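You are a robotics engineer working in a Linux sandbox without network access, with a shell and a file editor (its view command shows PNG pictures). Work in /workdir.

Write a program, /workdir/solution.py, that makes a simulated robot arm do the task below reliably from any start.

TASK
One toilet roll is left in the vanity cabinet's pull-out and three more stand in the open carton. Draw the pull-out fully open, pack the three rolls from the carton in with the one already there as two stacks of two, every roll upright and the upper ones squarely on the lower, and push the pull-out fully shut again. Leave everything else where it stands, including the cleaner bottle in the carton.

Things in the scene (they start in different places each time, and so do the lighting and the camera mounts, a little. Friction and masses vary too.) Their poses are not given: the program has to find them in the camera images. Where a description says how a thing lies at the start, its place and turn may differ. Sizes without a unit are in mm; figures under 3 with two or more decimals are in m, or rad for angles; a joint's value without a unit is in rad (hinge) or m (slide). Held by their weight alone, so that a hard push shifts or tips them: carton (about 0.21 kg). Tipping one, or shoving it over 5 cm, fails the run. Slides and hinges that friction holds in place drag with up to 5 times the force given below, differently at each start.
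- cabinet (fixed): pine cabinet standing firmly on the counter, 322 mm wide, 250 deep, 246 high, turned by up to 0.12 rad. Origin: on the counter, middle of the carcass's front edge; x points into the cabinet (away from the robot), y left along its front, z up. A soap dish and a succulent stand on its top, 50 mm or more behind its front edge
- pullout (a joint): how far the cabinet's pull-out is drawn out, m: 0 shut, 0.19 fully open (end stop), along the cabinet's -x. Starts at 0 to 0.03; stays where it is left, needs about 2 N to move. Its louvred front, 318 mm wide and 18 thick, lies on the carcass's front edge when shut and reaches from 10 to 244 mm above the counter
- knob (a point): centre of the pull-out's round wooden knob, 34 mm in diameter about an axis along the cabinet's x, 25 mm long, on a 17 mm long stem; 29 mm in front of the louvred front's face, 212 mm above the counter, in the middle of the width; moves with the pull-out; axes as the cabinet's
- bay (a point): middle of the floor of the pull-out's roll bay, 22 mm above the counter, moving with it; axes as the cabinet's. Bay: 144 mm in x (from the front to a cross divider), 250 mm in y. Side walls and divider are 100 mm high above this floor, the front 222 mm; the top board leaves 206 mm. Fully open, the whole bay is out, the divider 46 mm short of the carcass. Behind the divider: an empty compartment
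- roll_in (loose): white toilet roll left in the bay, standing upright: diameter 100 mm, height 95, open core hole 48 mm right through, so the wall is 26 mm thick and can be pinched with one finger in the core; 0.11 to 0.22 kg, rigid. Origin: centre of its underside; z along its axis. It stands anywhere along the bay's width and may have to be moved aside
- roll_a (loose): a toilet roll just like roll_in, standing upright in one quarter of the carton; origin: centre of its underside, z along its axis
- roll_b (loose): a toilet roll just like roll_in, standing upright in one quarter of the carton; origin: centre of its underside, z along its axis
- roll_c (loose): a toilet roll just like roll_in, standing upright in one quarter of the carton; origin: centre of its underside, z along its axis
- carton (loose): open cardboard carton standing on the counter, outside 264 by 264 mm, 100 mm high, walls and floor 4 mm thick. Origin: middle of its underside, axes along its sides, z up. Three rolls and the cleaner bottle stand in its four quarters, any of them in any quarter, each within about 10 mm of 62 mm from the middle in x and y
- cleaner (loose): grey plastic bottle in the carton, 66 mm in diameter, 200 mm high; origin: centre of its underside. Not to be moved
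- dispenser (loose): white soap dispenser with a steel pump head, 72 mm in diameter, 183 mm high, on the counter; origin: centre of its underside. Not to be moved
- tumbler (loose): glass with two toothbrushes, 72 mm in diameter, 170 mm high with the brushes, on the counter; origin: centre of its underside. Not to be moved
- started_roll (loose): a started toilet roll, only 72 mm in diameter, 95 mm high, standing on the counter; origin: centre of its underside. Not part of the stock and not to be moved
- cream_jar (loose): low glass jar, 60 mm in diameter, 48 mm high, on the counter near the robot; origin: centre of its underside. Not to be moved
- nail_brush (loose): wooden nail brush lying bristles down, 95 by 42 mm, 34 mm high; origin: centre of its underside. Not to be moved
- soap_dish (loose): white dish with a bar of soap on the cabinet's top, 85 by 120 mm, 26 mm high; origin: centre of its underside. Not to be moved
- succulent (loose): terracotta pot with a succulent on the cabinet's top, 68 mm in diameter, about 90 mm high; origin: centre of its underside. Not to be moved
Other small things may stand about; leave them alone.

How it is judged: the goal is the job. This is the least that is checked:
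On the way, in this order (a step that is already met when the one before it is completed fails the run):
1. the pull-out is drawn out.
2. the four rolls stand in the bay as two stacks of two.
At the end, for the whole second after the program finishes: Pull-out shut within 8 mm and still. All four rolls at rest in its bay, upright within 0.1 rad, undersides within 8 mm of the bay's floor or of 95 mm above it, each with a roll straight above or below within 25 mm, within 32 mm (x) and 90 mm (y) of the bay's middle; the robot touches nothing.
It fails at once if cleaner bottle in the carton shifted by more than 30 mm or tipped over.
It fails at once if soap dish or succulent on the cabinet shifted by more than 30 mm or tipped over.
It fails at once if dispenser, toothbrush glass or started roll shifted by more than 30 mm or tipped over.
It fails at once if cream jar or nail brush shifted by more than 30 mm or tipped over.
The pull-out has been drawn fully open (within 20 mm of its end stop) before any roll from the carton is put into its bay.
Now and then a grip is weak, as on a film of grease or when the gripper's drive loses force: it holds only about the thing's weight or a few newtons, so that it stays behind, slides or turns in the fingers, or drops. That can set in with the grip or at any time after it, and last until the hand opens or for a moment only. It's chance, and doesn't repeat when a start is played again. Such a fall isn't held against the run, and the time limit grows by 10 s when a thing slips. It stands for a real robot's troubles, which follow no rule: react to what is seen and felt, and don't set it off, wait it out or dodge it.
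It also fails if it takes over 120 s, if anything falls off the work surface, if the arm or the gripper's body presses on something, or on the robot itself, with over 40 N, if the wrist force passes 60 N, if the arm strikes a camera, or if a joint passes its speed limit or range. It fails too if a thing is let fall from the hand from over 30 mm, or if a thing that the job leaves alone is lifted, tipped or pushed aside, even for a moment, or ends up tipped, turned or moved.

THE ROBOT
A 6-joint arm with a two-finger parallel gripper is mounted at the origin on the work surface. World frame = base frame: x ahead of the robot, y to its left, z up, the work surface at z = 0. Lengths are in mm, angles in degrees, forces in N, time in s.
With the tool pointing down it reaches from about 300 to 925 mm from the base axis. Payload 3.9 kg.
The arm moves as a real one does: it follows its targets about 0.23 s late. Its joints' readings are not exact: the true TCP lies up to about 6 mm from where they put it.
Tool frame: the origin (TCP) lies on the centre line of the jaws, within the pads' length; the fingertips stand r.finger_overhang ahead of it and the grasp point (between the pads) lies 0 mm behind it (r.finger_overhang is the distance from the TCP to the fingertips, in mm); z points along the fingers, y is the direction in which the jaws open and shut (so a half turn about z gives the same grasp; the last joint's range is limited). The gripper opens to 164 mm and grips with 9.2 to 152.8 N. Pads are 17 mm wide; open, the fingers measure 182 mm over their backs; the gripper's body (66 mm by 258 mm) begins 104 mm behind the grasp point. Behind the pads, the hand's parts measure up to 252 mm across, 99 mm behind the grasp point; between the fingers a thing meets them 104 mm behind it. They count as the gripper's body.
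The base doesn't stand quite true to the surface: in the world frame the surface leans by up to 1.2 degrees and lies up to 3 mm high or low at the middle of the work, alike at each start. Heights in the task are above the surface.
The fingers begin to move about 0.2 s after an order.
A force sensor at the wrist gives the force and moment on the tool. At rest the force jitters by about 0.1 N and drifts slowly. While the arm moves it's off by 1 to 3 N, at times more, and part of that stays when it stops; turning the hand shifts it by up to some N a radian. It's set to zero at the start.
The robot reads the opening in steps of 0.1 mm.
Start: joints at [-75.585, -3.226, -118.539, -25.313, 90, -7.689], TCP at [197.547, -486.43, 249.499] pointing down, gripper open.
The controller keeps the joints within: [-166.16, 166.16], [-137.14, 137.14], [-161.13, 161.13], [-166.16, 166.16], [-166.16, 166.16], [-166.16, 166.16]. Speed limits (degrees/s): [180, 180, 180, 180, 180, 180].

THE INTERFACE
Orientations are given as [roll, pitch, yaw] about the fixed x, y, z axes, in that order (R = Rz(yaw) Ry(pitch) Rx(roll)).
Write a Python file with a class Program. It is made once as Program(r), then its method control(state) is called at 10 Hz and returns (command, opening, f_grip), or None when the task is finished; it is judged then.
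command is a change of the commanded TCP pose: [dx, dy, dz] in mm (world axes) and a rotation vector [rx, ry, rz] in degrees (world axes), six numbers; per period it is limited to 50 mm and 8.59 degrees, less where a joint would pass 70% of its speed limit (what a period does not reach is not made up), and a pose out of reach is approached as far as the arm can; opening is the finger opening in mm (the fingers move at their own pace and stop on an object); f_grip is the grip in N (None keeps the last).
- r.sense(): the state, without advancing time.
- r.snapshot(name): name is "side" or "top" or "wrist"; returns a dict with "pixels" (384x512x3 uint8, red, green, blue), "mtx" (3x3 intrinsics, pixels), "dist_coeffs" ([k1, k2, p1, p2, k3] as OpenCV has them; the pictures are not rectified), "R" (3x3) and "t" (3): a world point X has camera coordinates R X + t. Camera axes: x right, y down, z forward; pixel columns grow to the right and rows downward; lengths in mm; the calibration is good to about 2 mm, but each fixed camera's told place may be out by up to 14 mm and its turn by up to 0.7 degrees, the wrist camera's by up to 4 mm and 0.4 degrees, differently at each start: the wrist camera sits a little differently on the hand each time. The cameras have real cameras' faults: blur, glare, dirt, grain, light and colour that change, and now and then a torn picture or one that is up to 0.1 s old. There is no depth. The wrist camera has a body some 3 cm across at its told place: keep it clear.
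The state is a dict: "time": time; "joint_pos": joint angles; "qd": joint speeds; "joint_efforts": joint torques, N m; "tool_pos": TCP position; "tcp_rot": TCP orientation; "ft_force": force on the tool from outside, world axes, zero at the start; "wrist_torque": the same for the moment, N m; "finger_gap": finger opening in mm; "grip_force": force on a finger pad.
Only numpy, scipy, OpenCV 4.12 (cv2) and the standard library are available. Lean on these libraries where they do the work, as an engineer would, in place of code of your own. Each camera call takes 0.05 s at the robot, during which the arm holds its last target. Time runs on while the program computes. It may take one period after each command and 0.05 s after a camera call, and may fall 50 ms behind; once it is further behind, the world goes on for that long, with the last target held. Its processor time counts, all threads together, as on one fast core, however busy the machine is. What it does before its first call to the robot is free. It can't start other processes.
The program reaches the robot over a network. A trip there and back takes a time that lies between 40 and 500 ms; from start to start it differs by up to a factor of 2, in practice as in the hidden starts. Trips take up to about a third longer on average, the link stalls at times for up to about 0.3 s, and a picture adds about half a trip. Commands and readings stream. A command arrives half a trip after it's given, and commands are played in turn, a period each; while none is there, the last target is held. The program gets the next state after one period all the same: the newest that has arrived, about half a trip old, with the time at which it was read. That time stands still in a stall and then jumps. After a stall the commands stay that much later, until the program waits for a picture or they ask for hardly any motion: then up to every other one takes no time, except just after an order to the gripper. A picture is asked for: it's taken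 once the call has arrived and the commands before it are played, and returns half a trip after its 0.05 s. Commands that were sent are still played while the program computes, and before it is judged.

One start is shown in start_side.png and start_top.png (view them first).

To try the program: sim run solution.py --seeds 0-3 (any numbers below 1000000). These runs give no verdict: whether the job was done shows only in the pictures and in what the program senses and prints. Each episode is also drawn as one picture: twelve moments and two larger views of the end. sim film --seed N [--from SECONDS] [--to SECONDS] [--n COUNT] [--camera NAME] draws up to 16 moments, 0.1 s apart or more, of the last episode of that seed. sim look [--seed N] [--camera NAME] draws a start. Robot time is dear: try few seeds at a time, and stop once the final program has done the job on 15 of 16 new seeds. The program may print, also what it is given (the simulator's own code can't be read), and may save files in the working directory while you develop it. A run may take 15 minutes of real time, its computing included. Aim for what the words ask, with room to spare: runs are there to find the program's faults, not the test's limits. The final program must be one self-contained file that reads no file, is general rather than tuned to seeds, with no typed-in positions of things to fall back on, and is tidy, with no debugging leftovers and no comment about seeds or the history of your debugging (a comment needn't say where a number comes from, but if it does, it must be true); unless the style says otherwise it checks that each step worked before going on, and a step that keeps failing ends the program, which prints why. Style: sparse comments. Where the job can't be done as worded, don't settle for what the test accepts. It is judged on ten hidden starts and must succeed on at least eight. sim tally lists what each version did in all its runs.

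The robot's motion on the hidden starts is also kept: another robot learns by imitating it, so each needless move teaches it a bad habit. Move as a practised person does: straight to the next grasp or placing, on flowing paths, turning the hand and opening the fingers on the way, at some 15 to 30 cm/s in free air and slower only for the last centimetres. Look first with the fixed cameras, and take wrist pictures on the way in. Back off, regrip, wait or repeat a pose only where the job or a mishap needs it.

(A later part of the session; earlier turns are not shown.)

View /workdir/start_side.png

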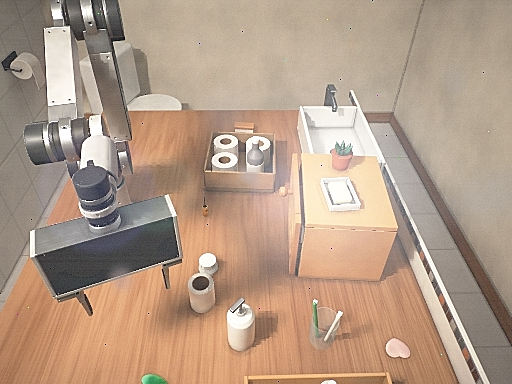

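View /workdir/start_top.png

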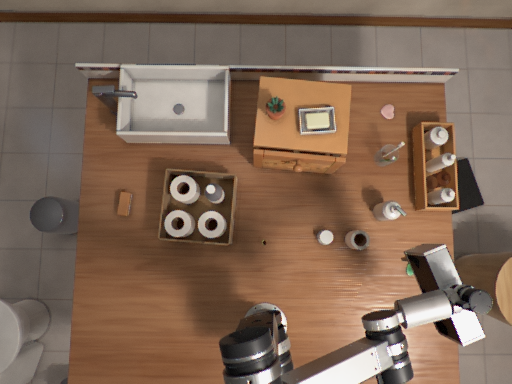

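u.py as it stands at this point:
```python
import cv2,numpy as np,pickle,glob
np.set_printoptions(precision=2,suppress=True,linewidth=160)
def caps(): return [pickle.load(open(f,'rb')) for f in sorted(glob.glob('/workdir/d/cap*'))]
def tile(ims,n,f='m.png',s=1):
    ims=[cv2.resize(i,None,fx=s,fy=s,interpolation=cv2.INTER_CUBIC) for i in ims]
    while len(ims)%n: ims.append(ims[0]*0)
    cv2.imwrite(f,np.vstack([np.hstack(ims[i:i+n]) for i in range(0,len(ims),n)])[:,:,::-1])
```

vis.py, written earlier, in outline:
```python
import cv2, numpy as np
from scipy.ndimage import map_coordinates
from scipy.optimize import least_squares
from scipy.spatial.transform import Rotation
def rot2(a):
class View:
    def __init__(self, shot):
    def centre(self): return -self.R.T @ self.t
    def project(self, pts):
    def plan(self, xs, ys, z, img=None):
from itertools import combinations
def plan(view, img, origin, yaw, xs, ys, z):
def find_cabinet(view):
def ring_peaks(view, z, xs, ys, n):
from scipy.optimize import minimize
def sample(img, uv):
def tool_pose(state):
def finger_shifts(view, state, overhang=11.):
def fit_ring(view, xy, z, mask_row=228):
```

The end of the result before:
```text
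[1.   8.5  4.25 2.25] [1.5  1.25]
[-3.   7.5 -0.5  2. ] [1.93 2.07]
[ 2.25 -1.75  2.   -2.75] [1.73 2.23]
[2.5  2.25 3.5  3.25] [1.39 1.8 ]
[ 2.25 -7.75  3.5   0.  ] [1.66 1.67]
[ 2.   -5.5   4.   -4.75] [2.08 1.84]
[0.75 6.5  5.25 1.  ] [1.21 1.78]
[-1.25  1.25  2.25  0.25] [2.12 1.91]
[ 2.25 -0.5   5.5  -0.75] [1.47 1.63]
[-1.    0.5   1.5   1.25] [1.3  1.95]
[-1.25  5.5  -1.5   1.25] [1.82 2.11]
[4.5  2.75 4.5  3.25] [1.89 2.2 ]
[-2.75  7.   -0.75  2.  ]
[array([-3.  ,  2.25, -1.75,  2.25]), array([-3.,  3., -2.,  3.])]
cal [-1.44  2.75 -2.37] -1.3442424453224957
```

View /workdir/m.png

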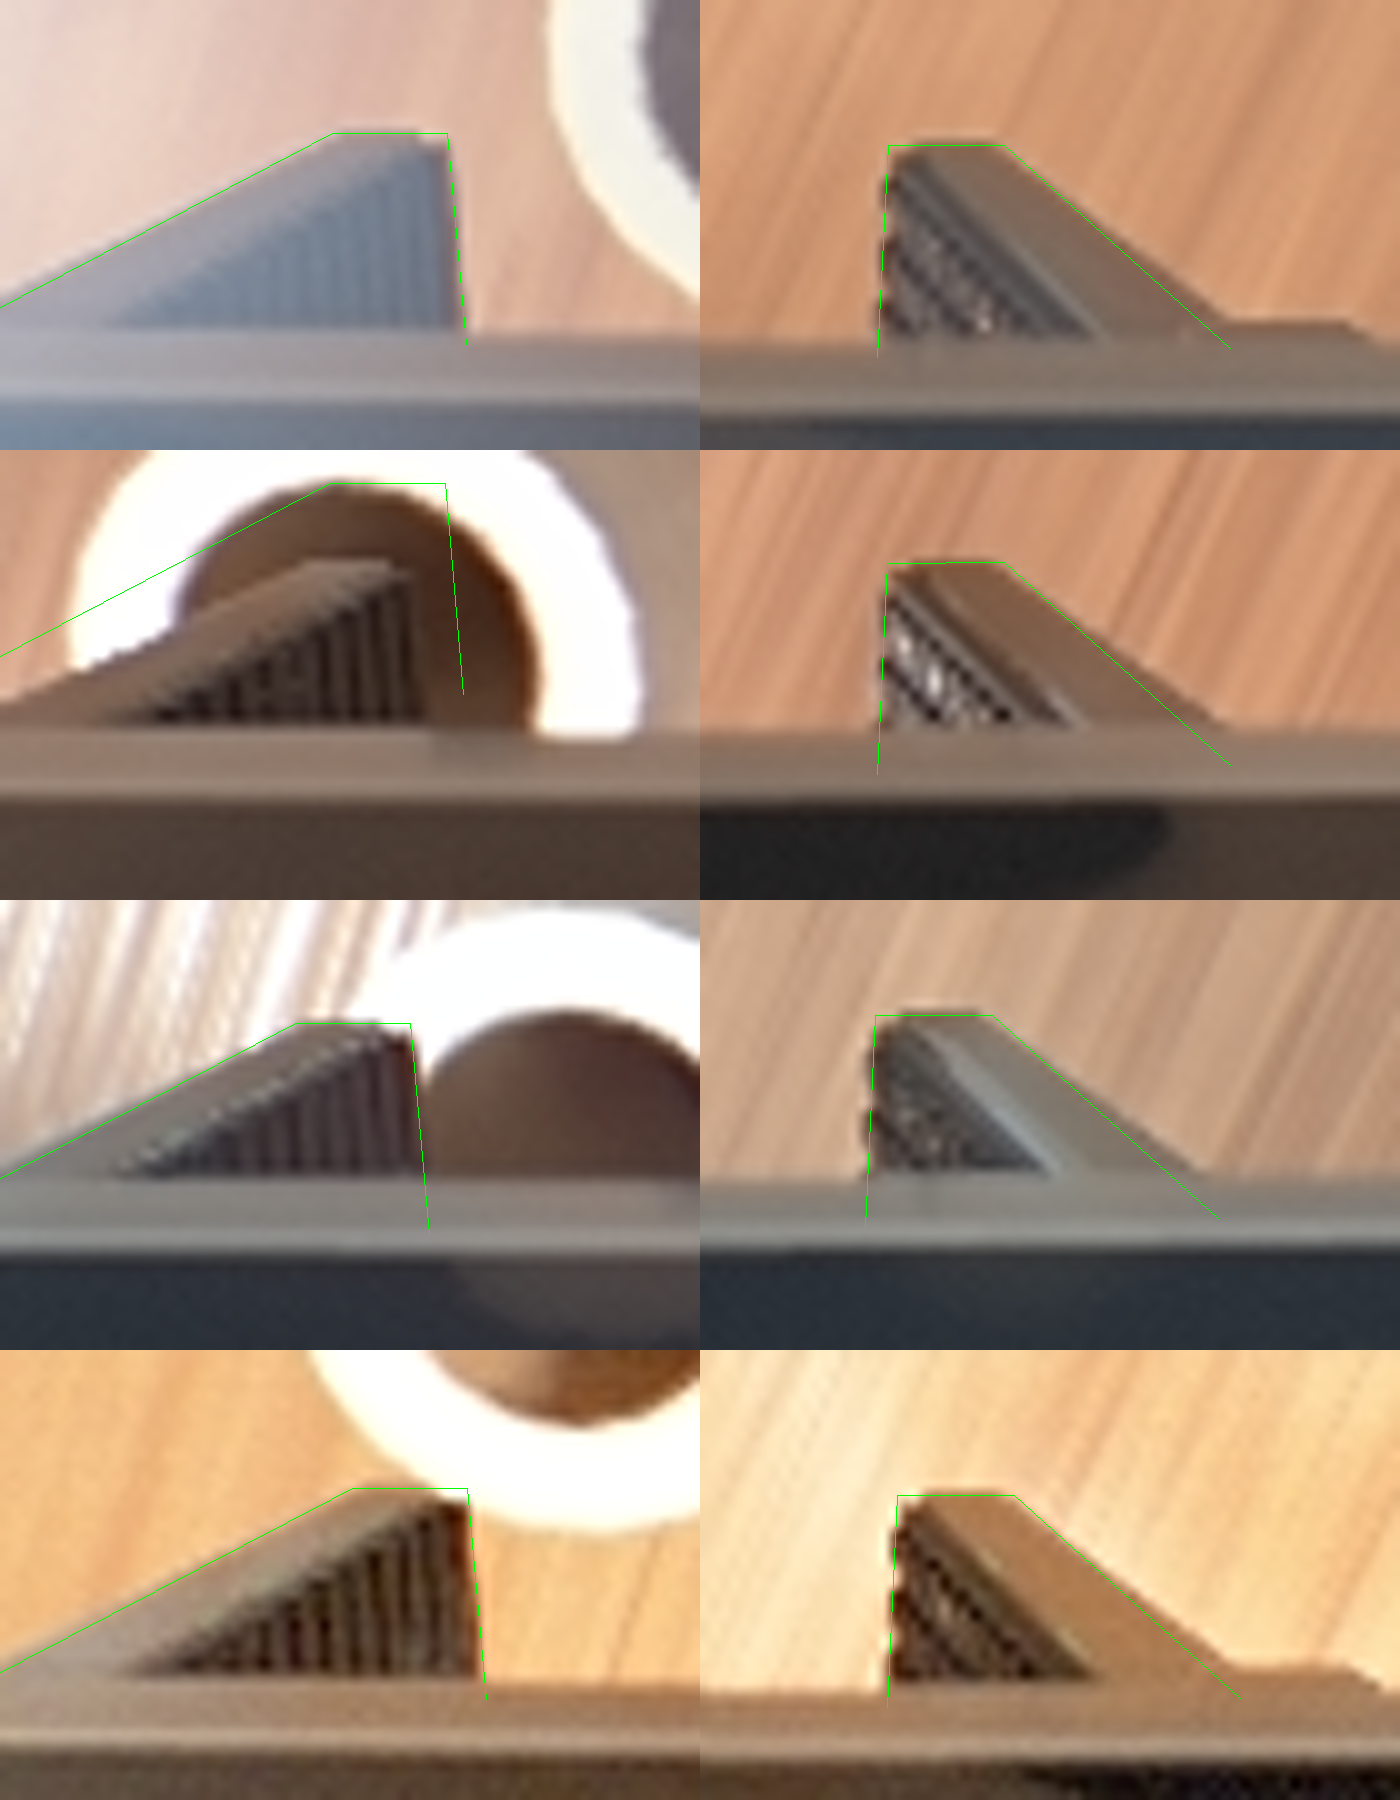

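```bash
cd /workdir; cat > t4.py <<'E'
from u import *; from vis import *; import time
ims=[]
for f in sorted(glob.glob('d/ex1*')):
    log,sh=pickle.load(open(f,'rb'))
    _,o,yaw=find_cabinet(View(sh[0][1]))
    for i in (3,5):
        v=View(sh[i][1]); p,g=plan(v,v.rgb,o,yaw,np.arange(50,-110,-.25),np.arange(200,-200,-.25),244); ims.append(p)
        l=p.astype(float).mean(2)
tile(ims,1,s=.8)
# sink height from top+side
E
python3 t4.py; python3 -c "
from u import *; from vis import *
d=caps()[1]; tile([d['side'][0]['pixels'][70:200,260:400],d['top'][0]['pixels'][50:180,100:240]],2,'w.png',6)"
```

View /workdir/m.png

View /workdir/w.png

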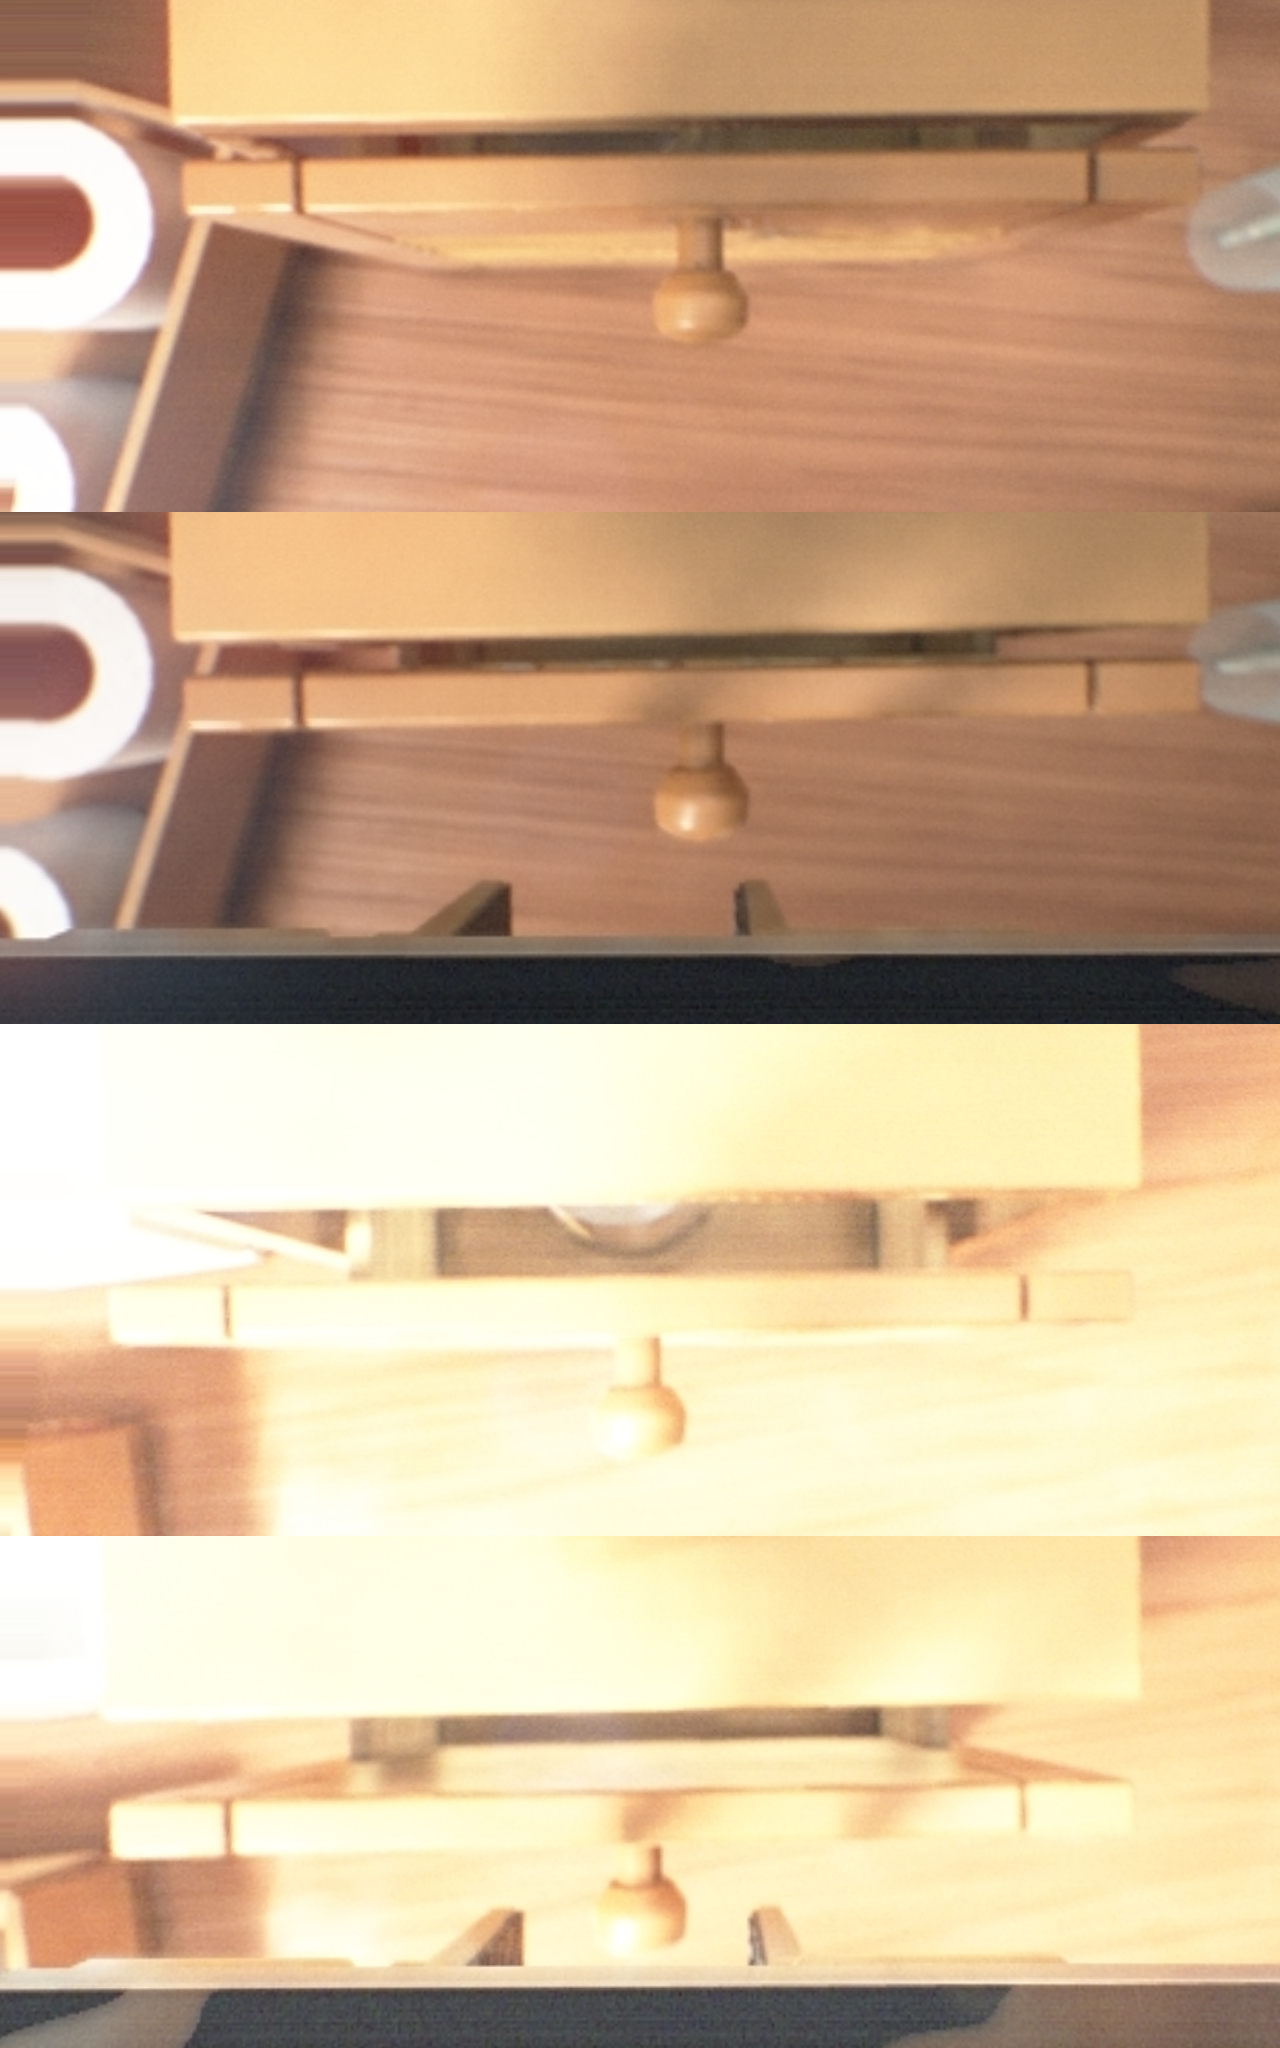

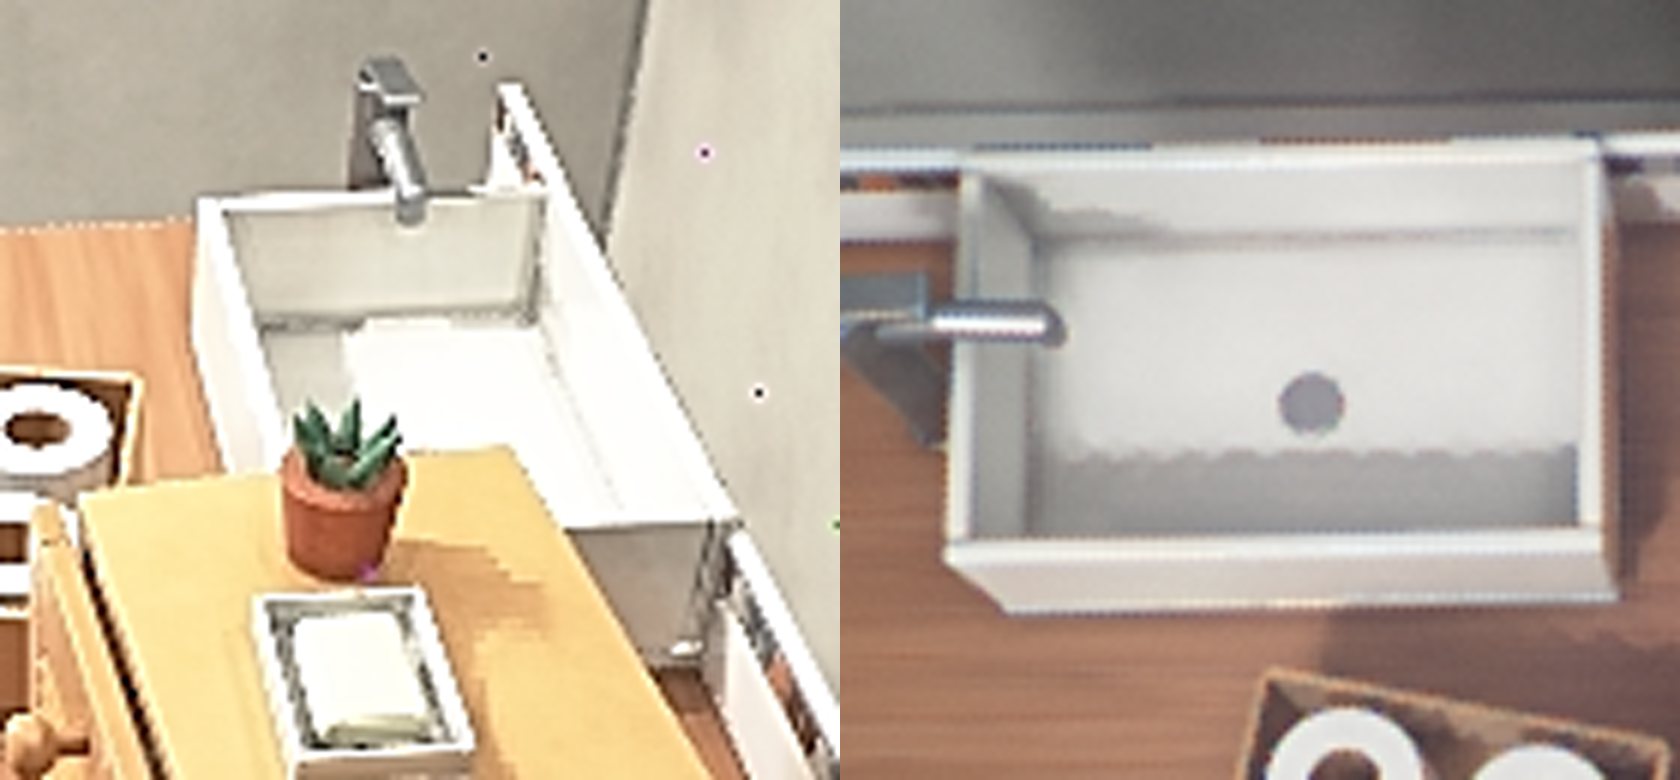

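```bash
cd /workdir; python3 -c "
from u import *; from vis import *
d=caps()[1]; a,b=View(d['top'][0]),View(d['side'][0])
for p,q in [((119.2,140.8),(293.3,103.3)),((120.5,78),(350,101.5)),((135,103),(328,103))]:
  print(least_squares(lambda x:np.r_[a.project(x)-p,b.project(x)-q],[700,500,100]).x)"
cat > solution.py <<'E'
"""Restock the vanity's pull-out: open it, pack four toilet rolls as two stacks, shut it.

Lengths are in mm, angles in rad. Everything is planned in the counter's frame (z = 0 on
the counter). A hand pose is [x, y, z, yaw] with the fingers pointing down.
"""
from itertools import combinations

import cv2
import numpy as np
from scipy.ndimage import map_coordinates
from scipy.optimize import least_squares
from scipy.spatial.transform import Rotation

# Lean and height of the counter in the robot's base frame.
LEAN = Rotation.from_rotvec([0.017, 0.0, 0.0]).as_matrix()
LEVEL = np.array([0.0, 0.0, 0.0])

ROLL_R, CORE_R, ROLL_H = 50.0, 24.0, 95.0
CARTON_IN, CARTON_H, CARTON_FLOOR, QUARTER = 128.0, 100.0, 4.0, 62.0
CABINET_D, CABINET_W, CABINET_H = 250.0, 322.0, 246.0
FRONT_H, FRONT_T, GROOVE_Y = 244.0, 18.0, 124.0
KNOB_X, KNOB_Z, KNOB_D, STROKE = -47.0, 212.0, 34.0, 190.0
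BAY_D, BAY_HALF_W, BAY_FLOOR, BAY_WALL = 144.0, 125.0, 22.0, 122.0
SLOT_Y, SLOT_Y_MIN = 66.0, 56.0

BODY_Z, FINGER_T = 99.0, 13.0
PINCH_R, PINCH_GAP, PINCH_DEPTH = 36.2, 27.5, 29.0
OPEN_ROLL, OPEN_RELEASE, OPEN_KNOB = 46.0, 36.0, 62.0
GRIP_ROLL, GRIP_KNOB = 20.0, 20.0
KNOB_HOVER = 285.0
BODY_ROW = 226

DT, FAST, SLOW, ACCEL = 0.1, 280.0, 40.0, 600.0
YAW_ARM = 220.0
TRIES = 4


class Failure(Exception):
    """The job cannot go on."""


class Slipped(Exception):
    """The fingers lost what they held."""


def rot2(a):
    return np.array([[np.cos(a), -np.sin(a)], [np.sin(a), np.cos(a)]])


def wrap(a):
    return (a + np.pi) % (2 * np.pi) - np.pi


def hand_rotation(yaw):
    return Rotation.from_euler("xyz", [np.pi, 0, yaw]).as_matrix()


def jaw_axis(yaw):
    return np.array([-np.sin(yaw), np.cos(yaw)])


def with_z(pose, z):
    return np.array([pose[0], pose[1], z, pose[3]])


class Frame:
    """A planar frame on the counter."""

    def __init__(self, origin, yaw):
        self.origin, self.yaw = np.array(origin, float), float(yaw)

    def world(self, p):
        return np.asarray(p, float) @ rot2(self.yaw).T + self.origin

    def local(self, p):
        return (np.asarray(p, float) - self.origin) @ rot2(self.yaw)

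    def shifted(self, x, y=0.0):
        return Frame(self.world([x, y]), self.yaw)


COUNTER = Frame((0, 0), 0)


# ---------------------------------------------------------------- vision

class View:
    """A picture with its camera; `shift` corrects the camera's place, in camera axes."""

    def __init__(self, shot, shift=(0, 0, 0)):
        self.rgb = np.asarray(shot["pixels"], np.float32)
        self.K = np.asarray(shot["mtx"], float)
        self.dist = np.asarray(shot["dist_coeffs"], float)
        self.R = np.asarray(shot["R"], float) @ LEAN
        self.t = np.asarray(shot["R"], float) @ LEVEL + shot["t"] + shift

    @property
    def centre(self):
        return -self.R.T @ self.t

    def project(self, pts):
        # cv2.projectPoints also builds Jacobians, which is too slow for whole grids.
        c = np.asarray(pts, float) @ self.R.T + self.t
        x, y = c[..., 0] / c[..., 2], c[..., 1] / c[..., 2]
        k1, k2, p1, p2, k3 = self.dist
        r2 = np.minimum(x * x + y * y, 1.2)
        gain = 1 + r2 * (k1 + r2 * (k2 + r2 * k3))
        u = x * gain + 2 * p1 * x * y + p2 * (r2 + 2 * x * x)
        v = y * gain + 2 * p2 * x * y + p1 * (r2 + 2 * y * y)
        return np.stack([self.K[0, 0] * u + self.K[0, 2], self.K[1, 1] * v + self.K[1, 2]], -1)

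    def plan(self, img, frame, xs, ys, z):
        """`img` resampled on a level grid (rows along x), and the grid's points."""
        grid = frame.world(np.stack(np.meshgrid(xs, ys, indexing="ij"), -1))
        uv = self.project(np.dstack([grid, np.full(grid.shape[:2], z)])).astype(np.float32)
        return cv2.remap(img, uv, None, cv2.INTER_LINEAR, borderMode=cv2.BORDER_REPLICATE), grid

    def onto(self, pts, z):
        """Where the sight lines through `pts` meet the height z."""
        rays = np.asarray(pts, float) - self.centre
        return self.centre + rays * (z - self.centre[2]) / rays[..., 2:]


def sample(img, uv):
    return map_coordinates(img, [uv[..., 1], uv[..., 0]], order=1, mode="nearest")


def peak(values, coords):
    """Place of the maximum, refined by a parabola."""
    i = int(np.argmax(values[1:-1])) + 1
    a, b, c = values[i - 1:i + 2]
    return coords[i] + (coords[1] - coords[0]) * np.clip(0.5 * (a - c) / min(a - 2 * b + c, -1e-9), -1, 1)


def find_cabinet(view):
    """The cabinet's frame from the outline of its top, or None."""
    r, g, b = cv2.split(cv2.GaussianBlur(view.rgb, (0, 0), 0.8))
    step = 4.0
    pine, grid = view.plan(0.3 * r + 0.7 * g - 0.8 * b, COUNTER, np.arange(250, 1150, step),
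                           np.arange(-700, 700, step), CABINET_H)
    nx, ny = round(CABINET_D / step), round(CABINET_W / step)
    best, found = 2.0, None
    for yaw in np.linspace(-0.15, 0.15, 13):
        turn = cv2.getRotationMatrix2D((pine.shape[1] / 2, pine.shape[0] / 2), -np.degrees(yaw), 1)
        p = cv2.warpAffine(pine, turn, pine.shape[::-1], borderMode=cv2.BORDER_REPLICATE)
        gx = cv2.blur(np.tanh(cv2.Sobel(p, -1, 0, 1) / 50), (ny, 1), anchor=(0, 0))
        gy = cv2.blur(np.tanh(cv2.Sobel(p, -1, 1, 0) / 50), (1, nx), anchor=(0, 0))
        score = 0.5 * gx[:-nx, :-ny] - gx[nx:, :-ny] + gy[:-nx, :-ny] - gy[:-nx, ny:]
        _, top, _, (j, i) = cv2.minMaxLoc(score)
        if top > best:
            back = cv2.invertAffineTransform(turn) @ [j + ny / 2, i, 1]
            best, found = top, Frame(grid[0, 0] + step * back[::-1], yaw)
    return found


def find_rings(view, frame, xs, ys, z, least):
    """Centres of the roll tops at height z that match better than `least`, best first."""
    step = xs[1] - xs[0]
    half = round(58 / step)
    k = np.arange(-half, half + 1) * step
    radius = np.hypot(*np.meshgrid(k, k))
    ring = cv2.GaussianBlur(((radius > CORE_R) & (radius < ROLL_R)).astype(np.float32), (0, 0), 2.5 / step)
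    pad = lambda a: a[0] + step * np.arange(-half, len(a) + half)
    p, grid = view.plan(np.ascontiguousarray(view.rgb[..., 2]), frame, pad(xs), pad(ys), z)
    score = cv2.matchTemplate(p, ring, cv2.TM_CCOEFF_NORMED)
    found = []
    while True:
        _, top, _, (j, i) = cv2.minMaxLoc(score)
        if top < least:
            return found
        found.append(grid[i + half, j + half])
        cv2.circle(score, (j, i), round(80 / step), -1, -1)


def fit_ring(view, guess, last_row=BODY_ROW, least=40):
    """Centre [x, y, z] of a roll's top from its two rims, or None."""
    img = cv2.GaussianBlur(np.ascontiguousarray(view.rgb[..., 2]), (0, 0), 0.7)
    angles = np.linspace(0, 2 * np.pi, 60, endpoint=False)
    spokes = np.c_[np.cos(angles), np.sin(angles), 0 * angles]
    centre = np.array(guess, float)
    for reach in (9, 4):
        offsets = np.arange(-reach, reach + 0.1, 0.5)
        pts, rims = [], []
        for radius, sign in ((CORE_R, 1), (ROLL_R, -1)):
            uv = view.project(centre + (radius + offsets)[None, :, None] * spokes[:, None])
            slope = sign * np.gradient(sample(img, uv), axis=1)
            seen = (uv.min((1, 2)) > 1) & (uv[..., 1].max(1) < last_row) & (uv[..., 0].max(1) < img.shape[1] - 2)
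            if seen.sum() < 8:
                return None
            strong = seen & (slope.max(1) > max(1.0, 0.4 * np.percentile(slope.max(1)[seen], 75)))
            for i in np.flatnonzero(strong):
                pts.append(centre + (radius + peak(slope[i], offsets)) * spokes[i])
                rims.append((radius, sign))
        if len(pts) < least:
            return None
        pts, rims = np.array(pts), np.array(rims)

        def misfit(x):
            # x[3] is the glare that widens the white ring on both sides.
            radii = np.linalg.norm(view.onto(pts, x[2])[:, :2] - x[:2], axis=1)
            return np.r_[radii - rims[:, 0] + rims[:, 1] * x[3], 0.2 * x[3]]

        rough = least_squares(misfit, np.r_[centre, 0], loss="soft_l1", max_nfev=8)
        fit = least_squares(misfit, rough.x, loss="cauchy", f_scale=0.5, max_nfev=12)
        centre = fit.x[:3]
    good = np.abs(fit.fun[:-1]) < 1.0
    if good.sum() < least or min((good & (rims[:, 1] == s)).sum() for s in (1, -1)) < least / 5:
        return None
    return centre


def locate_roll(view, near, reach=30.0):
    """A roll's top within `reach` of `near` in a wrist picture, or None."""
    span = np.arange(-reach, reach + 1, 2.0)
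    for xy in find_rings(view, Frame(near[:2], 0), span, span, near[2], 0.4):
        top = fit_ring(view, [*xy, near[2]])
        if top is not None and abs(top[2] - near[2]) < 15:
            return top
    return None


def find_carton(view):
    """The carton's frame, its three rolls' tops and the cleaner's place, or None."""
    z = CARTON_FLOOR + ROLL_H
    rings = find_rings(view, COUNTER, np.arange(150, 950, 3.0), np.arange(-700, 700, 3.0), z, 0.68)
    for trio in combinations(rings[:6], 3):
        corner, a, b = sorted(trio, key=lambda p: sum(np.linalg.norm(p - q) for q in trio))
        sides = np.linalg.norm([a - corner, b - corner, (a - b) / np.sqrt(2)], axis=1)
        if np.abs(sides - 2 * QUARTER).max() < 30:
            break
    else:
        return None
    rough = Frame((a + b) / 2, np.arctan2(*(a - b)[::-1]) + np.pi / 4)
    grey = np.log(view.rgb[..., :2].mean(2) + 20)
    step, rim = 2.0, round(CARTON_IN + 2)
    span = np.arange(-rim - 20, rim + 21, step)
    best = -np.inf
    for yaw in rough.yaw + np.linspace(-0.2, 0.2, 17):
        p, _ = view.plan(grey, Frame(rough.origin, yaw), span, span, CARTON_H)
        total, centre = 0, []
        for q in (p, p.T):
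            ridge = np.tanh((q[3:-3] - (q[:-6] + q[6:]) / 2) / 0.1)[:, 20:-20].mean(1)
            both = ridge[:-rim] + ridge[rim:]
            total += both.max()
            centre.append(span[3 + both.argmax()] + rim)
        if total > best:
            best, carton = total, Frame(rough.origin, yaw).shifted(*centre)
    cleaner = carton.world(-QUARTER * np.sign(carton.local(corner)))
    return carton, [np.r_[p, z] for p in trio], cleaner


def fingertip_shift(view, pose, gap, overhang):
    """Correction of the wrist camera's place that puts the fingertips where they are seen."""
    img = np.log(cv2.GaussianBlur(view.rgb.mean(2), (0, 0), 0.6) + 20)
    steps = np.arange(-9, 9.1, 0.25)
    shifts = np.stack(np.meshgrid(steps, steps), -1).reshape(-1, 2)
    along = np.linspace(0, 1, 8)[:, None]
    edges = np.array([[-1, 0, 0], [7, 0, 0], [8.7, 3, 0], [8.7, 7, 0], [8.7, 8.5, -4], [8.7, 10.5, -24]])
    edges = edges + [0, gap / 2, overhang]
    score = 0
    for side in (-1, 1):
        pts = edges * [1, side, 1] @ hand_rotation(pose[3]).T + pose[:3]
        for (a, b), weight in zip(view.project(pts).reshape(3, 2, 2), (1, 1, 0.4)):
            out = -side * rot2(np.pi / 2) @ (b - a) / np.linalg.norm(b - a)
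            uv = a + along * (b - a) + shifts[:, None]
            score = score + weight * np.tanh((sample(img, uv + out) - sample(img, uv - out)) / 0.4).mean(1)
    if score.max() < 1.2:
        return None
    depth = (view.R @ pts[2] + view.t)[2]
    return np.r_[shifts[score.argmax()] * depth / view.K[0, 0], 0]


def fit_front(view, guess, z, behind, ahead):
    """Frame (middle of the inner face) and top height of the pull-out's front, or None.

    It is found by the two grooves across its top, up to `behind` and `ahead` of the guess in x.
    """
    img = np.log(view.rgb[..., 1:].mean(2) + 20)
    xs, ys = np.arange(-behind - 30, ahead + 12, 1.0), np.arange(-170, 170.1, 0.5)
    p, _ = view.plan(img, guess, xs, ys, z)
    p = cv2.GaussianBlur(p, (0, 0), 1.0)
    groove = np.tanh((np.minimum(np.roll(p, 6, 1), np.roll(p, -6, 1)) - p) / 0.12)
    groove = cv2.blur(groove, (1, 17))
    groove[:9] = groove[-9:] = groove[:, :6] = groove[:, -6:] = 0
    apart = round(4 * GROOVE_Y)
    slack = np.ones((17, 33), np.uint8)
    pair = np.sqrt(np.maximum(groove[:, :-apart], 0) * np.maximum(cv2.dilate(groove, slack)[:, apart:], 0))
    _, top, _, (j, i) = cv2.minMaxLoc(pair)
    if top < 0.12:
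        return None
    i0, j0 = max(i - 8, 0), j + apart - 16
    _, _, _, (dj, di) = cv2.minMaxLoc(groove[i0:i + 9, j0:j0 + 33])
    ends = guess.world([[xs[a], peak(groove[a, b - 2:b + 3], ys[b - 2:b + 3])] for a, b in ((i, j), (i0 + di, j0 + dj))])
    height = view.centre[2] + (z - view.centre[2]) * 2 * GROOVE_Y / np.linalg.norm(ends[1] - ends[0])
    right, left = view.onto(np.c_[ends, [z, z]], height)[:, :2]
    rough = Frame((left + right) / 2, np.arctan2(*(left - right)[::-1]) - np.pi / 2)

    xs, ys = np.arange(-20, 20.1, 0.5), np.arange(-150, 151, 3.0)
    thick = round(2 * FRONT_T)
    best = -np.inf
    for yaw in rough.yaw + np.linspace(-0.03, 0.03, 21):
        p, _ = view.plan(img, Frame(rough.origin, yaw), xs, ys, height)
        edge = np.sqrt(np.tanh(np.gradient(p, axis=0) / 0.04) ** 2 + 0.01).mean(1)
        both = (edge[:-thick] + edge[thick:]) - 0.002 * (xs[thick:] - FRONT_T / 2) ** 2
        if both.max() > best:
            best, front = both.max(), Frame(rough.origin, yaw).shifted(peak(both, xs[thick:]))
    return front, height


def front_gap(view, front, z, most=38.0):
    """How far the carcass's front edge lies behind the pull-out's front."""
    img = np.log(view.rgb[..., 1:].mean(2) + 20)
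    xs = np.arange(-2, most, 0.5)
    p, _ = view.plan(img, front, xs, np.arange(-150, 151, 3.0), z + CABINET_H - FRONT_H)
    return peak(np.tanh(np.gradient(p, axis=0) / 0.08).mean(1), xs)


# ---------------------------------------------------------------- paths

class Prism:
    """An upright obstacle: a rectangle in `frame`, grown by `radius`."""

    def __init__(self, frame, xs, ys, top, radius=0.0):
        self.frame, self.top, self.radius = frame, top, radius
        self.low, self.high = np.array([xs[0], ys[0]]), np.array([xs[1], ys[1]])

    def distance(self, pts):
        p = self.frame.local(pts)
        return np.linalg.norm(p - np.clip(p, self.low, self.high), axis=-1) - self.radius


def post(xy, radius, top):
    return Prism(Frame(xy[:2], 0), (0, 0), (0, 0), top, radius)


def walls(frame, xs, ys, thick, top):
    return ([Prism(frame, (x, x), ys, top, thick / 2) for x in (xs[0] - thick / 2, xs[1] + thick / 2)]
            + [Prism(frame, xs, (y, y), top, thick / 2) for y in (ys[0] - thick / 2, ys[1] + thick / 2)])


# The hand as upright discs: offset ahead, offset along the jaws, radius, underside above the TCP.
BODY = [(x, y, 20, BODY_Z) for x in (-15, 15) for y in np.linspace(-112, 112, 9)] + [(67, -24, 25, 200)]


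def finger_discs(opening, overhang):
    return [(x, s * (opening + FINGER_T) / 2, FINGER_T / 2, -overhang) for x in (-4, 4) for s in (-1, 1)]


def clearance(poses, discs, obstacles):
    """For each pose, the least gap between the discs and the obstacles."""
    poses, discs = np.atleast_2d(poses), np.array(discs, float)
    c, s = np.cos(poses[:, 3:]), np.sin(poses[:, 3:])
    xy = np.stack([poses[:, :1] + c * discs[:, 0] - s * discs[:, 1],
                   poses[:, 1:2] + s * discs[:, 0] + c * discs[:, 1]], -1)
    under = poses[:, 2:3] + discs[:, 3]
    return np.min([np.maximum(o.distance(xy) - discs[:, 2], under - o.top).min(1) for o in obstacles], axis=0)


def lengths(poses):
    return np.linalg.norm(np.diff(poses, axis=0) * [1, 1, 1, YAW_ARM], axis=1)


def rounded(points, cuts, step=3.0):
    """Poses along a polyline whose corners are cut by `cuts` (before, after) with parabolas."""
    points = np.array(points, float)
    legs = np.maximum(lengths(points), 1e-6)
    u = np.linspace(0, 1, 24)[:, None]
    out = [points[:1]]
    for i, (before, after) in enumerate(cuts, 1):
        share_in = min(before / legs[i - 1], 1.0 if i == 1 else 0.5)
        share_out = min(after / legs[i], 1.0 if i == len(cuts) else 0.5)
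        a = points[i] + (points[i - 1] - points[i]) * share_in
        b = points[i] + (points[i + 1] - points[i]) * share_out
        out.append((1 - u) ** 2 * a + 2 * u * (1 - u) * points[i] + u ** 2 * b)
    out = np.vstack(out + [points[-1:]])
    s = np.r_[0, np.cumsum(lengths(out))]
    even = np.linspace(0, s[-1], max(int(s[-1] / step), 6) + 1)
    return np.stack([np.interp(even, s, column) for column in out.T], 1)


def timed(path, speed, slow_start=0.0, slow_end=0.0, end_speed=SLOW, accel=ACCEL):
    """One pose per period along `path`, from rest to rest."""
    ds = np.maximum(lengths(path), 1e-6)
    s = np.r_[0, np.cumsum(ds)]
    bend = np.linalg.norm(np.diff(np.diff(path[:, :3], axis=0) / ds[:, None], axis=0), axis=1) / ds[1:]
    v = np.r_[0, np.minimum(speed, np.sqrt(1.5 * accel / np.maximum(bend, 1e-6))), 0]
    v[s < slow_start] = np.minimum(v[s < slow_start], SLOW)
    v[s > s[-1] - slow_end] = np.minimum(v[s > s[-1] - slow_end], end_speed)
    v = np.sqrt((v ** 2 + 2 * accel * np.abs(s - s[:, None])).min(1))
    t = np.r_[0, np.cumsum(2 * ds / (v[:-1] + v[1:]))]
    ticks = np.linspace(0, t[-1], int(np.ceil(t[-1] / DT)) + 1)[1:]
    return np.stack([np.interp(ticks, t, column) for column in path.T], 1)


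def route(start, goal, discs, obstacles, vias=(), margin=14.0):
    """The shortest clear path that rises, crosses over (round a via if need be) and ends at `goal`."""
    best, best_cost = None, np.inf
    for via in (None, *vias):
        for z in np.arange(max(start[2], goal[2]), 480, 15.0):
            points, cuts = [start], []
            if z > start[2] + 1:
                points.append(with_z(start, z))
                cuts.append((min(z - start[2], 45), 90))
            if via is not None:
                first, second = np.linalg.norm(via - start[:2]), np.linalg.norm(via - goal[:2])
                points.append([*via, z, start[3] + (goal[3] - start[3]) * first / (first + second)])
                cuts.append((90, 90))
            if z > goal[2] + 1:
                points.append(with_z(goal, z))
                cuts.append((90, min(z - goal[2], 45)))
            coarse = rounded(points + [goal], cuts, 12.0)
            cost = lengths(coarse).sum()
            if cost > best_cost:
                break
            away = np.minimum(*(np.linalg.norm((coarse - end)[:, [0, 1, 3]] * [1, 1, 130], axis=1) for end in (start, goal)))
            if np.all((clearance(coarse, discs, obstacles) > np.minimum(margin, 2 + away / 3)) | (away < 0.5)):
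                best, best_cost = rounded(points + [goal], cuts), cost
                break
    if best is None:
        raise Failure("no clear path for the hand")
    return best


# ---------------------------------------------------------------- the job

class Program:
    def __init__(self, r):
        self.r = r
        self.state = r.sense()
        self.sent_p = np.array(self.state["tool_pos"], float)
        self.sent_R = Rotation.from_euler("xyz", self.state["tcp_rot"], degrees=True)
        self.pose = self.measured()
        self.tilt = (self.sent_R * Rotation.from_matrix(LEAN @ hand_rotation(self.pose[3])).inv()).as_rotvec()
        self.opening, self.grip = float(self.state["finger_gap"]), GRIP_KNOB
        self.held_gap = None
        self.camera_shift = None
        self.script = self.job()

    def control(self, state):
        self.state = state
        try:
            next(self.script)
        except StopIteration:
            return None
        except Failure as reason:
            print(f"Stopped at {state['time']:.1f} s: {reason}")
            return None
        self.tilt *= 0.8
        p = LEAN @ self.pose[:3] + LEVEL
        R = Rotation.from_rotvec(self.tilt) * Rotation.from_matrix(LEAN @ hand_rotation(self.pose[3]))
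        command = np.r_[p - self.sent_p, (R * self.sent_R.inv()).as_rotvec(degrees=True)]
        self.sent_p, self.sent_R = p, R
        return command, self.opening, self.grip

    def note(self, *a):
        pass

    # ---- senses

    def measured(self):
        p = LEAN.T @ (np.asarray(self.state["tool_pos"]) - LEVEL)
        return np.r_[p, np.radians(self.state["tcp_rot"][2])]

    def force(self):
        return LEAN.T @ np.asarray(self.state["ft_force"])

    def look(self):
        """A wrist picture, with the camera's place checked once against the fingertips."""
        shot = self.r.snapshot("wrist")
        if self.camera_shift is None:
            self.camera_shift = fingertip_shift(View(shot), self.hand_at(View(shot)), self.opening, self.r.finger_overhang)
            self.note("shift", self.camera_shift)
        return View(shot, (0, 0, 0) if self.camera_shift is None else self.camera_shift)

    def hand_at(self, view):
        """The hand's pose when the wrist picture `view` was taken."""
        yaw = np.arctan2(view.R[0, 1], view.R[0, 0]) + np.pi / 2
        return np.r_[view.centre - hand_rotation(yaw) @ CAMERA, yaw]

    # ---- motions

    def tick(self):
        yield
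        if self.held_gap is not None and self.state["finger_gap"] < self.held_gap - 8:
            self.held_gap = None
            raise Slipped

    def follow(self, poses):
        for self.pose in poses:
            yield from self.tick()

    def line(self, goal, speed=FAST, **pace):
        yield from self.follow(timed(rounded([self.pose, goal], []), speed, **pace))

    def travel(self, goal, load=(), opening=None, **pace):
        discs = BODY + finger_discs(max(self.opening, opening or 0), self.r.finger_overhang) + list(load)
        vias = [self.front.world([BAY_D / 2 + 15, y]) for y in (-235, 235)]
        poses = timed(route(self.pose, goal, discs, self.obstacles(), vias), FAST, **pace)
        yield from self.follow(poses[:len(poses) // 2])
        self.opening = opening or self.opening
        yield from self.follow(poses[len(poses) // 2:])

    def settle(self, within=1.0):
        for _ in range(12):
            if np.linalg.norm(self.measured()[:3] - self.pose[:3]) < within:
                return
            yield from self.tick()

    def close(self, gap):
        """Shut the fingers; True if they came to rest on something about `gap` thick."""
        self.opening = 0.0
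        for _ in range(20):
            yield
            if self.state["grip_force"] > 0.5 * self.grip or self.state["finger_gap"] < gap - 8:
                if self.state["finger_gap"] < gap + 4:
                    break
        if abs(self.state["finger_gap"] - gap) > 5:
            return False
        self.held_gap = gap
        return True

    def release(self, opening):
        self.held_gap, self.opening = None, opening
        before = self.state["finger_gap"]
        for _ in range(15):
            yield
            if self.state["finger_gap"] > min(before + 2, opening - 1):
                return
        raise Failure("the fingers do not open")

    def feel(self, direction, reach, threshold, rest, speed=12.0):
        """Creep along `direction` until something pushes back; True if it did within `reach`."""
        for i in range(round(reach / speed / DT) + 6):
            if (rest - self.force()) @ direction > threshold:
                return True
            if i * speed * DT < reach:
                self.pose = self.pose + np.r_[direction, 0] * speed * DT
            yield from self.tick()
        return False

    # ---- the scene

    def obstacles(self, without=None):
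        half = CABINET_W / 2
        things = [Prism(self.cabinet, (0, CABINET_D), (-half, half), CABINET_H),
                  Prism(self.cabinet, (50, CABINET_D), (-half, half), CABINET_H + 100),
                  Prism(self.front, (-FRONT_T, 0), (-half, half), FRONT_H),
                  Prism(self.front, (KNOB_X, -FRONT_T), (0, 0), KNOB_Z + KNOB_D / 2, KNOB_D / 2),
                  post(self.cleaner, 40, 200)]
        things += walls(self.front, (0, BAY_D), (-BAY_HALF_W, BAY_HALF_W), 10, BAY_WALL)
        things += walls(self.carton, (-CARTON_IN, CARTON_IN), (-CARTON_IN, CARTON_IN), 4, CARTON_H)
        return things + [post(top, ROLL_R, top[2]) for top in self.stock + self.stacks if top is not without]

    def survey(self):
        for _ in range(TRIES):
            view = View(self.r.snapshot("top"))
            self.cabinet, carton = find_cabinet(view), find_carton(view)
            if self.cabinet is not None and carton is not None:
                self.carton, self.stock, self.cleaner = carton
                self.front, self.front_z, self.stacks = self.cabinet.shifted(-15), FRONT_H, []
                return
        raise Failure("the top camera shows no cabinet or no carton with three rolls")

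    # ---- the pull-out

    def over_knob(self):
        return np.r_[self.front.world([KNOB_X, 0]), KNOB_HOVER, self.front.yaw]

    def look_at_front(self, behind=35.0, ahead=35.0):
        for _ in range(TRIES):
            view = self.look()
            found = fit_front(view, self.front, self.front_z, behind, ahead)
            if found is not None and abs(found[1] - FRONT_H) < 14 and abs(found[0].yaw - self.front.yaw) < 0.05:
                self.front, self.front_z = found
                self.note("front", self.front.origin, self.front.yaw, self.front_z)
                return view
            yield
        raise Failure("the wrist camera does not find the pull-out's front")

    def drawn_out(self):
        return -self.cabinet.local(self.front.origin)[0]

    def slide(self, goal):
        """Take the knob, slide the pull-out to its stop at `goal`, let go and rise."""
        axis = np.r_[np.cos(self.cabinet.yaw), np.sin(self.cabinet.yaw), 0]
        travel = self.drawn_out() - goal
        axis *= np.sign(travel)
        knob = with_z(self.over_knob(), self.front_z - FRONT_H + KNOB_Z - 3)
        self.grip = GRIP_KNOB
        path = rounded([self.pose, with_z(knob, FRONT_H + 20), knob], [(20, 20)])
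        yield from self.follow(timed(path, 150, slow_end=4))
        felt = False
        start = self.front
        try:
            if (yield from self.close(KNOB_D)):
                poses = timed(rounded([knob, knob + np.r_[axis, 0] * max(abs(travel) - 3, 1)], []), 150,
                              slow_start=3, slow_end=5, end_speed=25, accel=300)
                drag = []
                for self.pose in poses:
                    yield from self.tick()
                    drag.append(self.force())
                felt = yield from self.feel(axis, 9, 6, np.median(drag[-8:], axis=0))
        except Slipped:
            print("The knob slipped from the fingers.")
        self.note("slide felt", felt, self.force(), (self.measured() - knob)[:3] @ axis, travel)
        yield from self.release(OPEN_KNOB)
        self.front = start.shifted(start.local(self.pose[:2])[0] - KNOB_X)
        yield from self.line(with_z(self.pose, KNOB_HOVER))
        return felt

    def open_pullout(self):
        self.opening = OPEN_KNOB
        goal = self.over_knob()
        lead = np.r_[goal[:2] + 0.25 * (self.pose[:2] - goal[:2]), goal[2] + 15, goal[3]]
        yield from self.follow(timed(rounded([self.pose, lead, goal], [(100, 100)]), FAST))
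        yield from self.settle(25)
        view = yield from self.look_at_front()
        gap = front_gap(view, self.front, self.front_z)
        self.note("gap", gap)
        offset = self.front.world([gap, 0]) - self.cabinet.origin
        self.note("offset", offset, self.front.yaw - self.cabinet.yaw)
        self.cabinet = self.front.shifted(gap)
        self.move_carton(offset)
        for _ in range(TRIES):
            yield from self.slide(STROKE)
            view = yield from self.look_at_front()
            self.note("drawn", self.drawn_out())
            if self.drawn_out() > STROKE - 6:
                return view
        raise Failure("the pull-out does not come fully open")

    def shut_pullout(self):
        yield from self.travel(self.over_knob(), opening=OPEN_KNOB)
        yield from self.settle(25)
        view = yield from self.look_at_front()
        self.note("stacks", [(t, locate_roll(view, t)) for t in self.stacks])
        for _ in range(TRIES):
            yield from self.slide(0.0)
            view = yield from self.look_at_front()
            self.note("drawn", self.drawn_out(), front_gap(view, self.front, self.front_z))
            if self.drawn_out() < 4:
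                return
        raise Failure("the pull-out does not shut")

    # ---- the rolls

    def move_carton(self, offset):
        self.carton.origin += offset
        self.cleaner = self.cleaner + offset
        for top in self.stock:
            top[:2] += offset

    def pinch_pose(self, top, yaw, side):
        """The hand on the wall of the roll at `top`, with the roll on its left (side 1) or right (-1)."""
        return np.r_[top[:2] - side * PINCH_R * jaw_axis(yaw), top[2] - PINCH_DEPTH, yaw]

    def best_pinch(self, rolls, sides):
        """The roll, yaw and side with room for the hand and the least turning."""
        best = (np.inf,)
        for top in rolls:
            bearing = np.arctan2(top[1], top[0])
            yaws = bearing + np.radians(np.arange(-155, 156, 5))
            obstacles = self.obstacles(without=top)
            for side in sides:
                poses = np.array([self.pinch_pose(top, yaw, side) for yaw in yaws])
                fingers = clearance(poses, finger_discs(OPEN_ROLL, self.r.finger_overhang), obstacles)
                body = clearance(poses, BODY, obstacles)
                tight = np.maximum(11 - fingers, 0) + np.maximum(22 - body, 0)
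                cost = 0.5 * tight + np.abs(yaws - self.front.yaw) + np.linalg.norm(top[:2] - self.front.origin) / 300
                cost[(fingers < 2) | (body < 6)] = np.inf
                i = cost.argmin()
                if cost[i] < best[0]:
                    best = (cost[i], top, yaws[i], side, fingers[i], body[i])
        if best[0] == np.inf:
            raise Failure("no room to pinch any of the remaining rolls")
        self.note("pinch", best)
        return best[1:4]

    def pinch(self, top, yaw, side):
        goal = self.pinch_pose(top, yaw, side)
        self.grip, self.opening = GRIP_ROLL, OPEN_ROLL
        path = rounded([self.pose, with_z(goal, top[2] + 45), goal], [(60, 25)])
        yield from self.follow(timed(path, 180, slow_end=5))
        return (yield from self.close(PINCH_GAP))

    def set_down(self, xy, floor, offset, hang):
        """Stand the held roll at `xy`; `offset` is its axis from the TCP, `hang` its underside below it."""
        goal = np.r_[xy - offset, floor + hang + 3, self.pose[3]]
        path = rounded([self.pose, with_z(goal, max(goal[2], self.pose[2] - 15)), goal], [(15, 10)])
        forces = []
        for self.pose in timed(path, 150, slow_end=6, end_speed=25, accel=400):
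            yield from self.tick()
            forces.append(self.force())
        felt = yield from self.feel(np.array([0, 0, -1.0]), 12, 4, np.median(forces[-4:], axis=0))
        self.note("down", felt, self.measured()[2] - hang - floor, self.force())
        yield from self.release(OPEN_RELEASE)
        return felt

    def make_room(self, view):
        """Find the roll in the bay and see that it stands to one side."""
        rings = find_rings(view, self.front, np.arange(44, 101, 2.0), np.arange(-80, 81, 2.0), BAY_FLOOR + ROLL_H, 0.4)
        top = fit_ring(view, [*rings[0], BAY_FLOOR + ROLL_H]) if rings else None
        if top is None:
            raise Failure("no roll seen in the bay")
        x, y = self.front.local(top[:2])
        self.note("roll_in", x, y, top)
        side = np.sign(y) or 1.0
        self.stacks = [top]
        if abs(y) > SLOT_Y_MIN:
            return side
        yaw = self.front.yaw
        goal = self.pinch_pose(top, yaw, side)
        self.grip, self.opening = GRIP_ROLL, OPEN_ROLL
        path = rounded([self.pose, with_z(goal, self.pose[2]), goal], [(40, 60)])
        yield from self.follow(timed(path, 220, slow_end=5))
        if not (yield from self.close(PINCH_GAP)):
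            raise Failure("missed")
        slot = self.front.world([BAY_D / 2, side * SLOT_Y])
        end = self.pinch_pose(np.r_[slot, top[2] + 8], yaw, side)
        yield from self.follow(timed(rounded([goal, with_z(goal, end[2]), end], [(8, 8)]), 120))
        yield from self.set_down(slot, top[2] - ROLL_H, side * PINCH_R * jaw_axis(yaw), ROLL_H - PINCH_DEPTH)
        top[:2] = slot
        return side

    def pack(self, xy, floor, sides):
        top, yaw, side = self.best_pinch(self.stock, sides)
        hover = self.pinch_pose(top, yaw, side)
        hover[2] = top[2] + 125
        yield from self.travel(hover, opening=OPEN_ROLL)
        yield from self.settle(25)
        view = self.look()
        seen = locate_roll(view, top)
        self.note("seen", top.copy(), seen)
        if seen is None:
            raise Failure("not seen")
        if len(self.stock) == 3:
            self.move_carton(seen[:2] - top[:2])
        top[:] = seen
        if not (yield from self.pinch(top, yaw, side)):
            raise Failure("missed")
        self.stock = [t for t in self.stock if t is not top]
        hang = ROLL_H - PINCH_DEPTH
        yaw = self.front.yaw
        offset = side * PINCH_R * jaw_axis(yaw)
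        hover = np.r_[xy - offset, max(floor, BAY_WALL) + 22 + hang, yaw]
        yield from self.travel(hover, load=[(0, side * PINCH_R, ROLL_R, -hang)], slow_start=4)
        view = self.look()
        hand = self.hand_at(View(self.last))
        expected = np.r_[hand[:2] + side * PINCH_R * jaw_axis(hand[3]), hand[2] + PINCH_DEPTH]
        held = fit_ring(view, expected, least=24)
        self.note("held", None if held is None else held - expected)
        yield from self.set_down(xy, floor, offset, hang)
        return np.r_[xy, floor + ROLL_H]

    def job(self):
        self.survey()
        view = yield from self.open_pullout()
        side = yield from self.make_room(view)
        floor = self.stacks[0][2] - ROLL_H
        self.stacks.append((yield from self.pack(self.front.world([BAY_D / 2, -side * SLOT_Y]), floor, [-side])))
        for top in sorted(self.stacks, key=lambda t: -np.linalg.norm(t[:2] - self.carton.origin)):
            top[:] = yield from self.pack(top[:2], top[2], [1, -1])
        yield from self.shut_pullout()
E
python3 - <<'E'
from u import *; from vis import *
for d in caps()[:2]:
    R,p=tool_pose(d['st']); v=View(d['wrist'][0]); print(R.T@(v.centre-p)); print((v.R@R).round(4).tolist())
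E
```

```text
[726.23 591.42 100.58]
[993.88 601.9   85.24]
[868.44 523.14 129.35]
[  67.03   24.28 -222.53]
[[0.0001, 1.0, 0.0001], [-0.9819, 0.0001, -0.1892], [-0.1892, -0.0001, 0.9819]]
[  67.03   24.29 -222.56]
[[0.0002, 1.0, 0.0001], [-0.9819, 0.0002, -0.1892], [-0.1892, -0.0001, 0.9819]]
```

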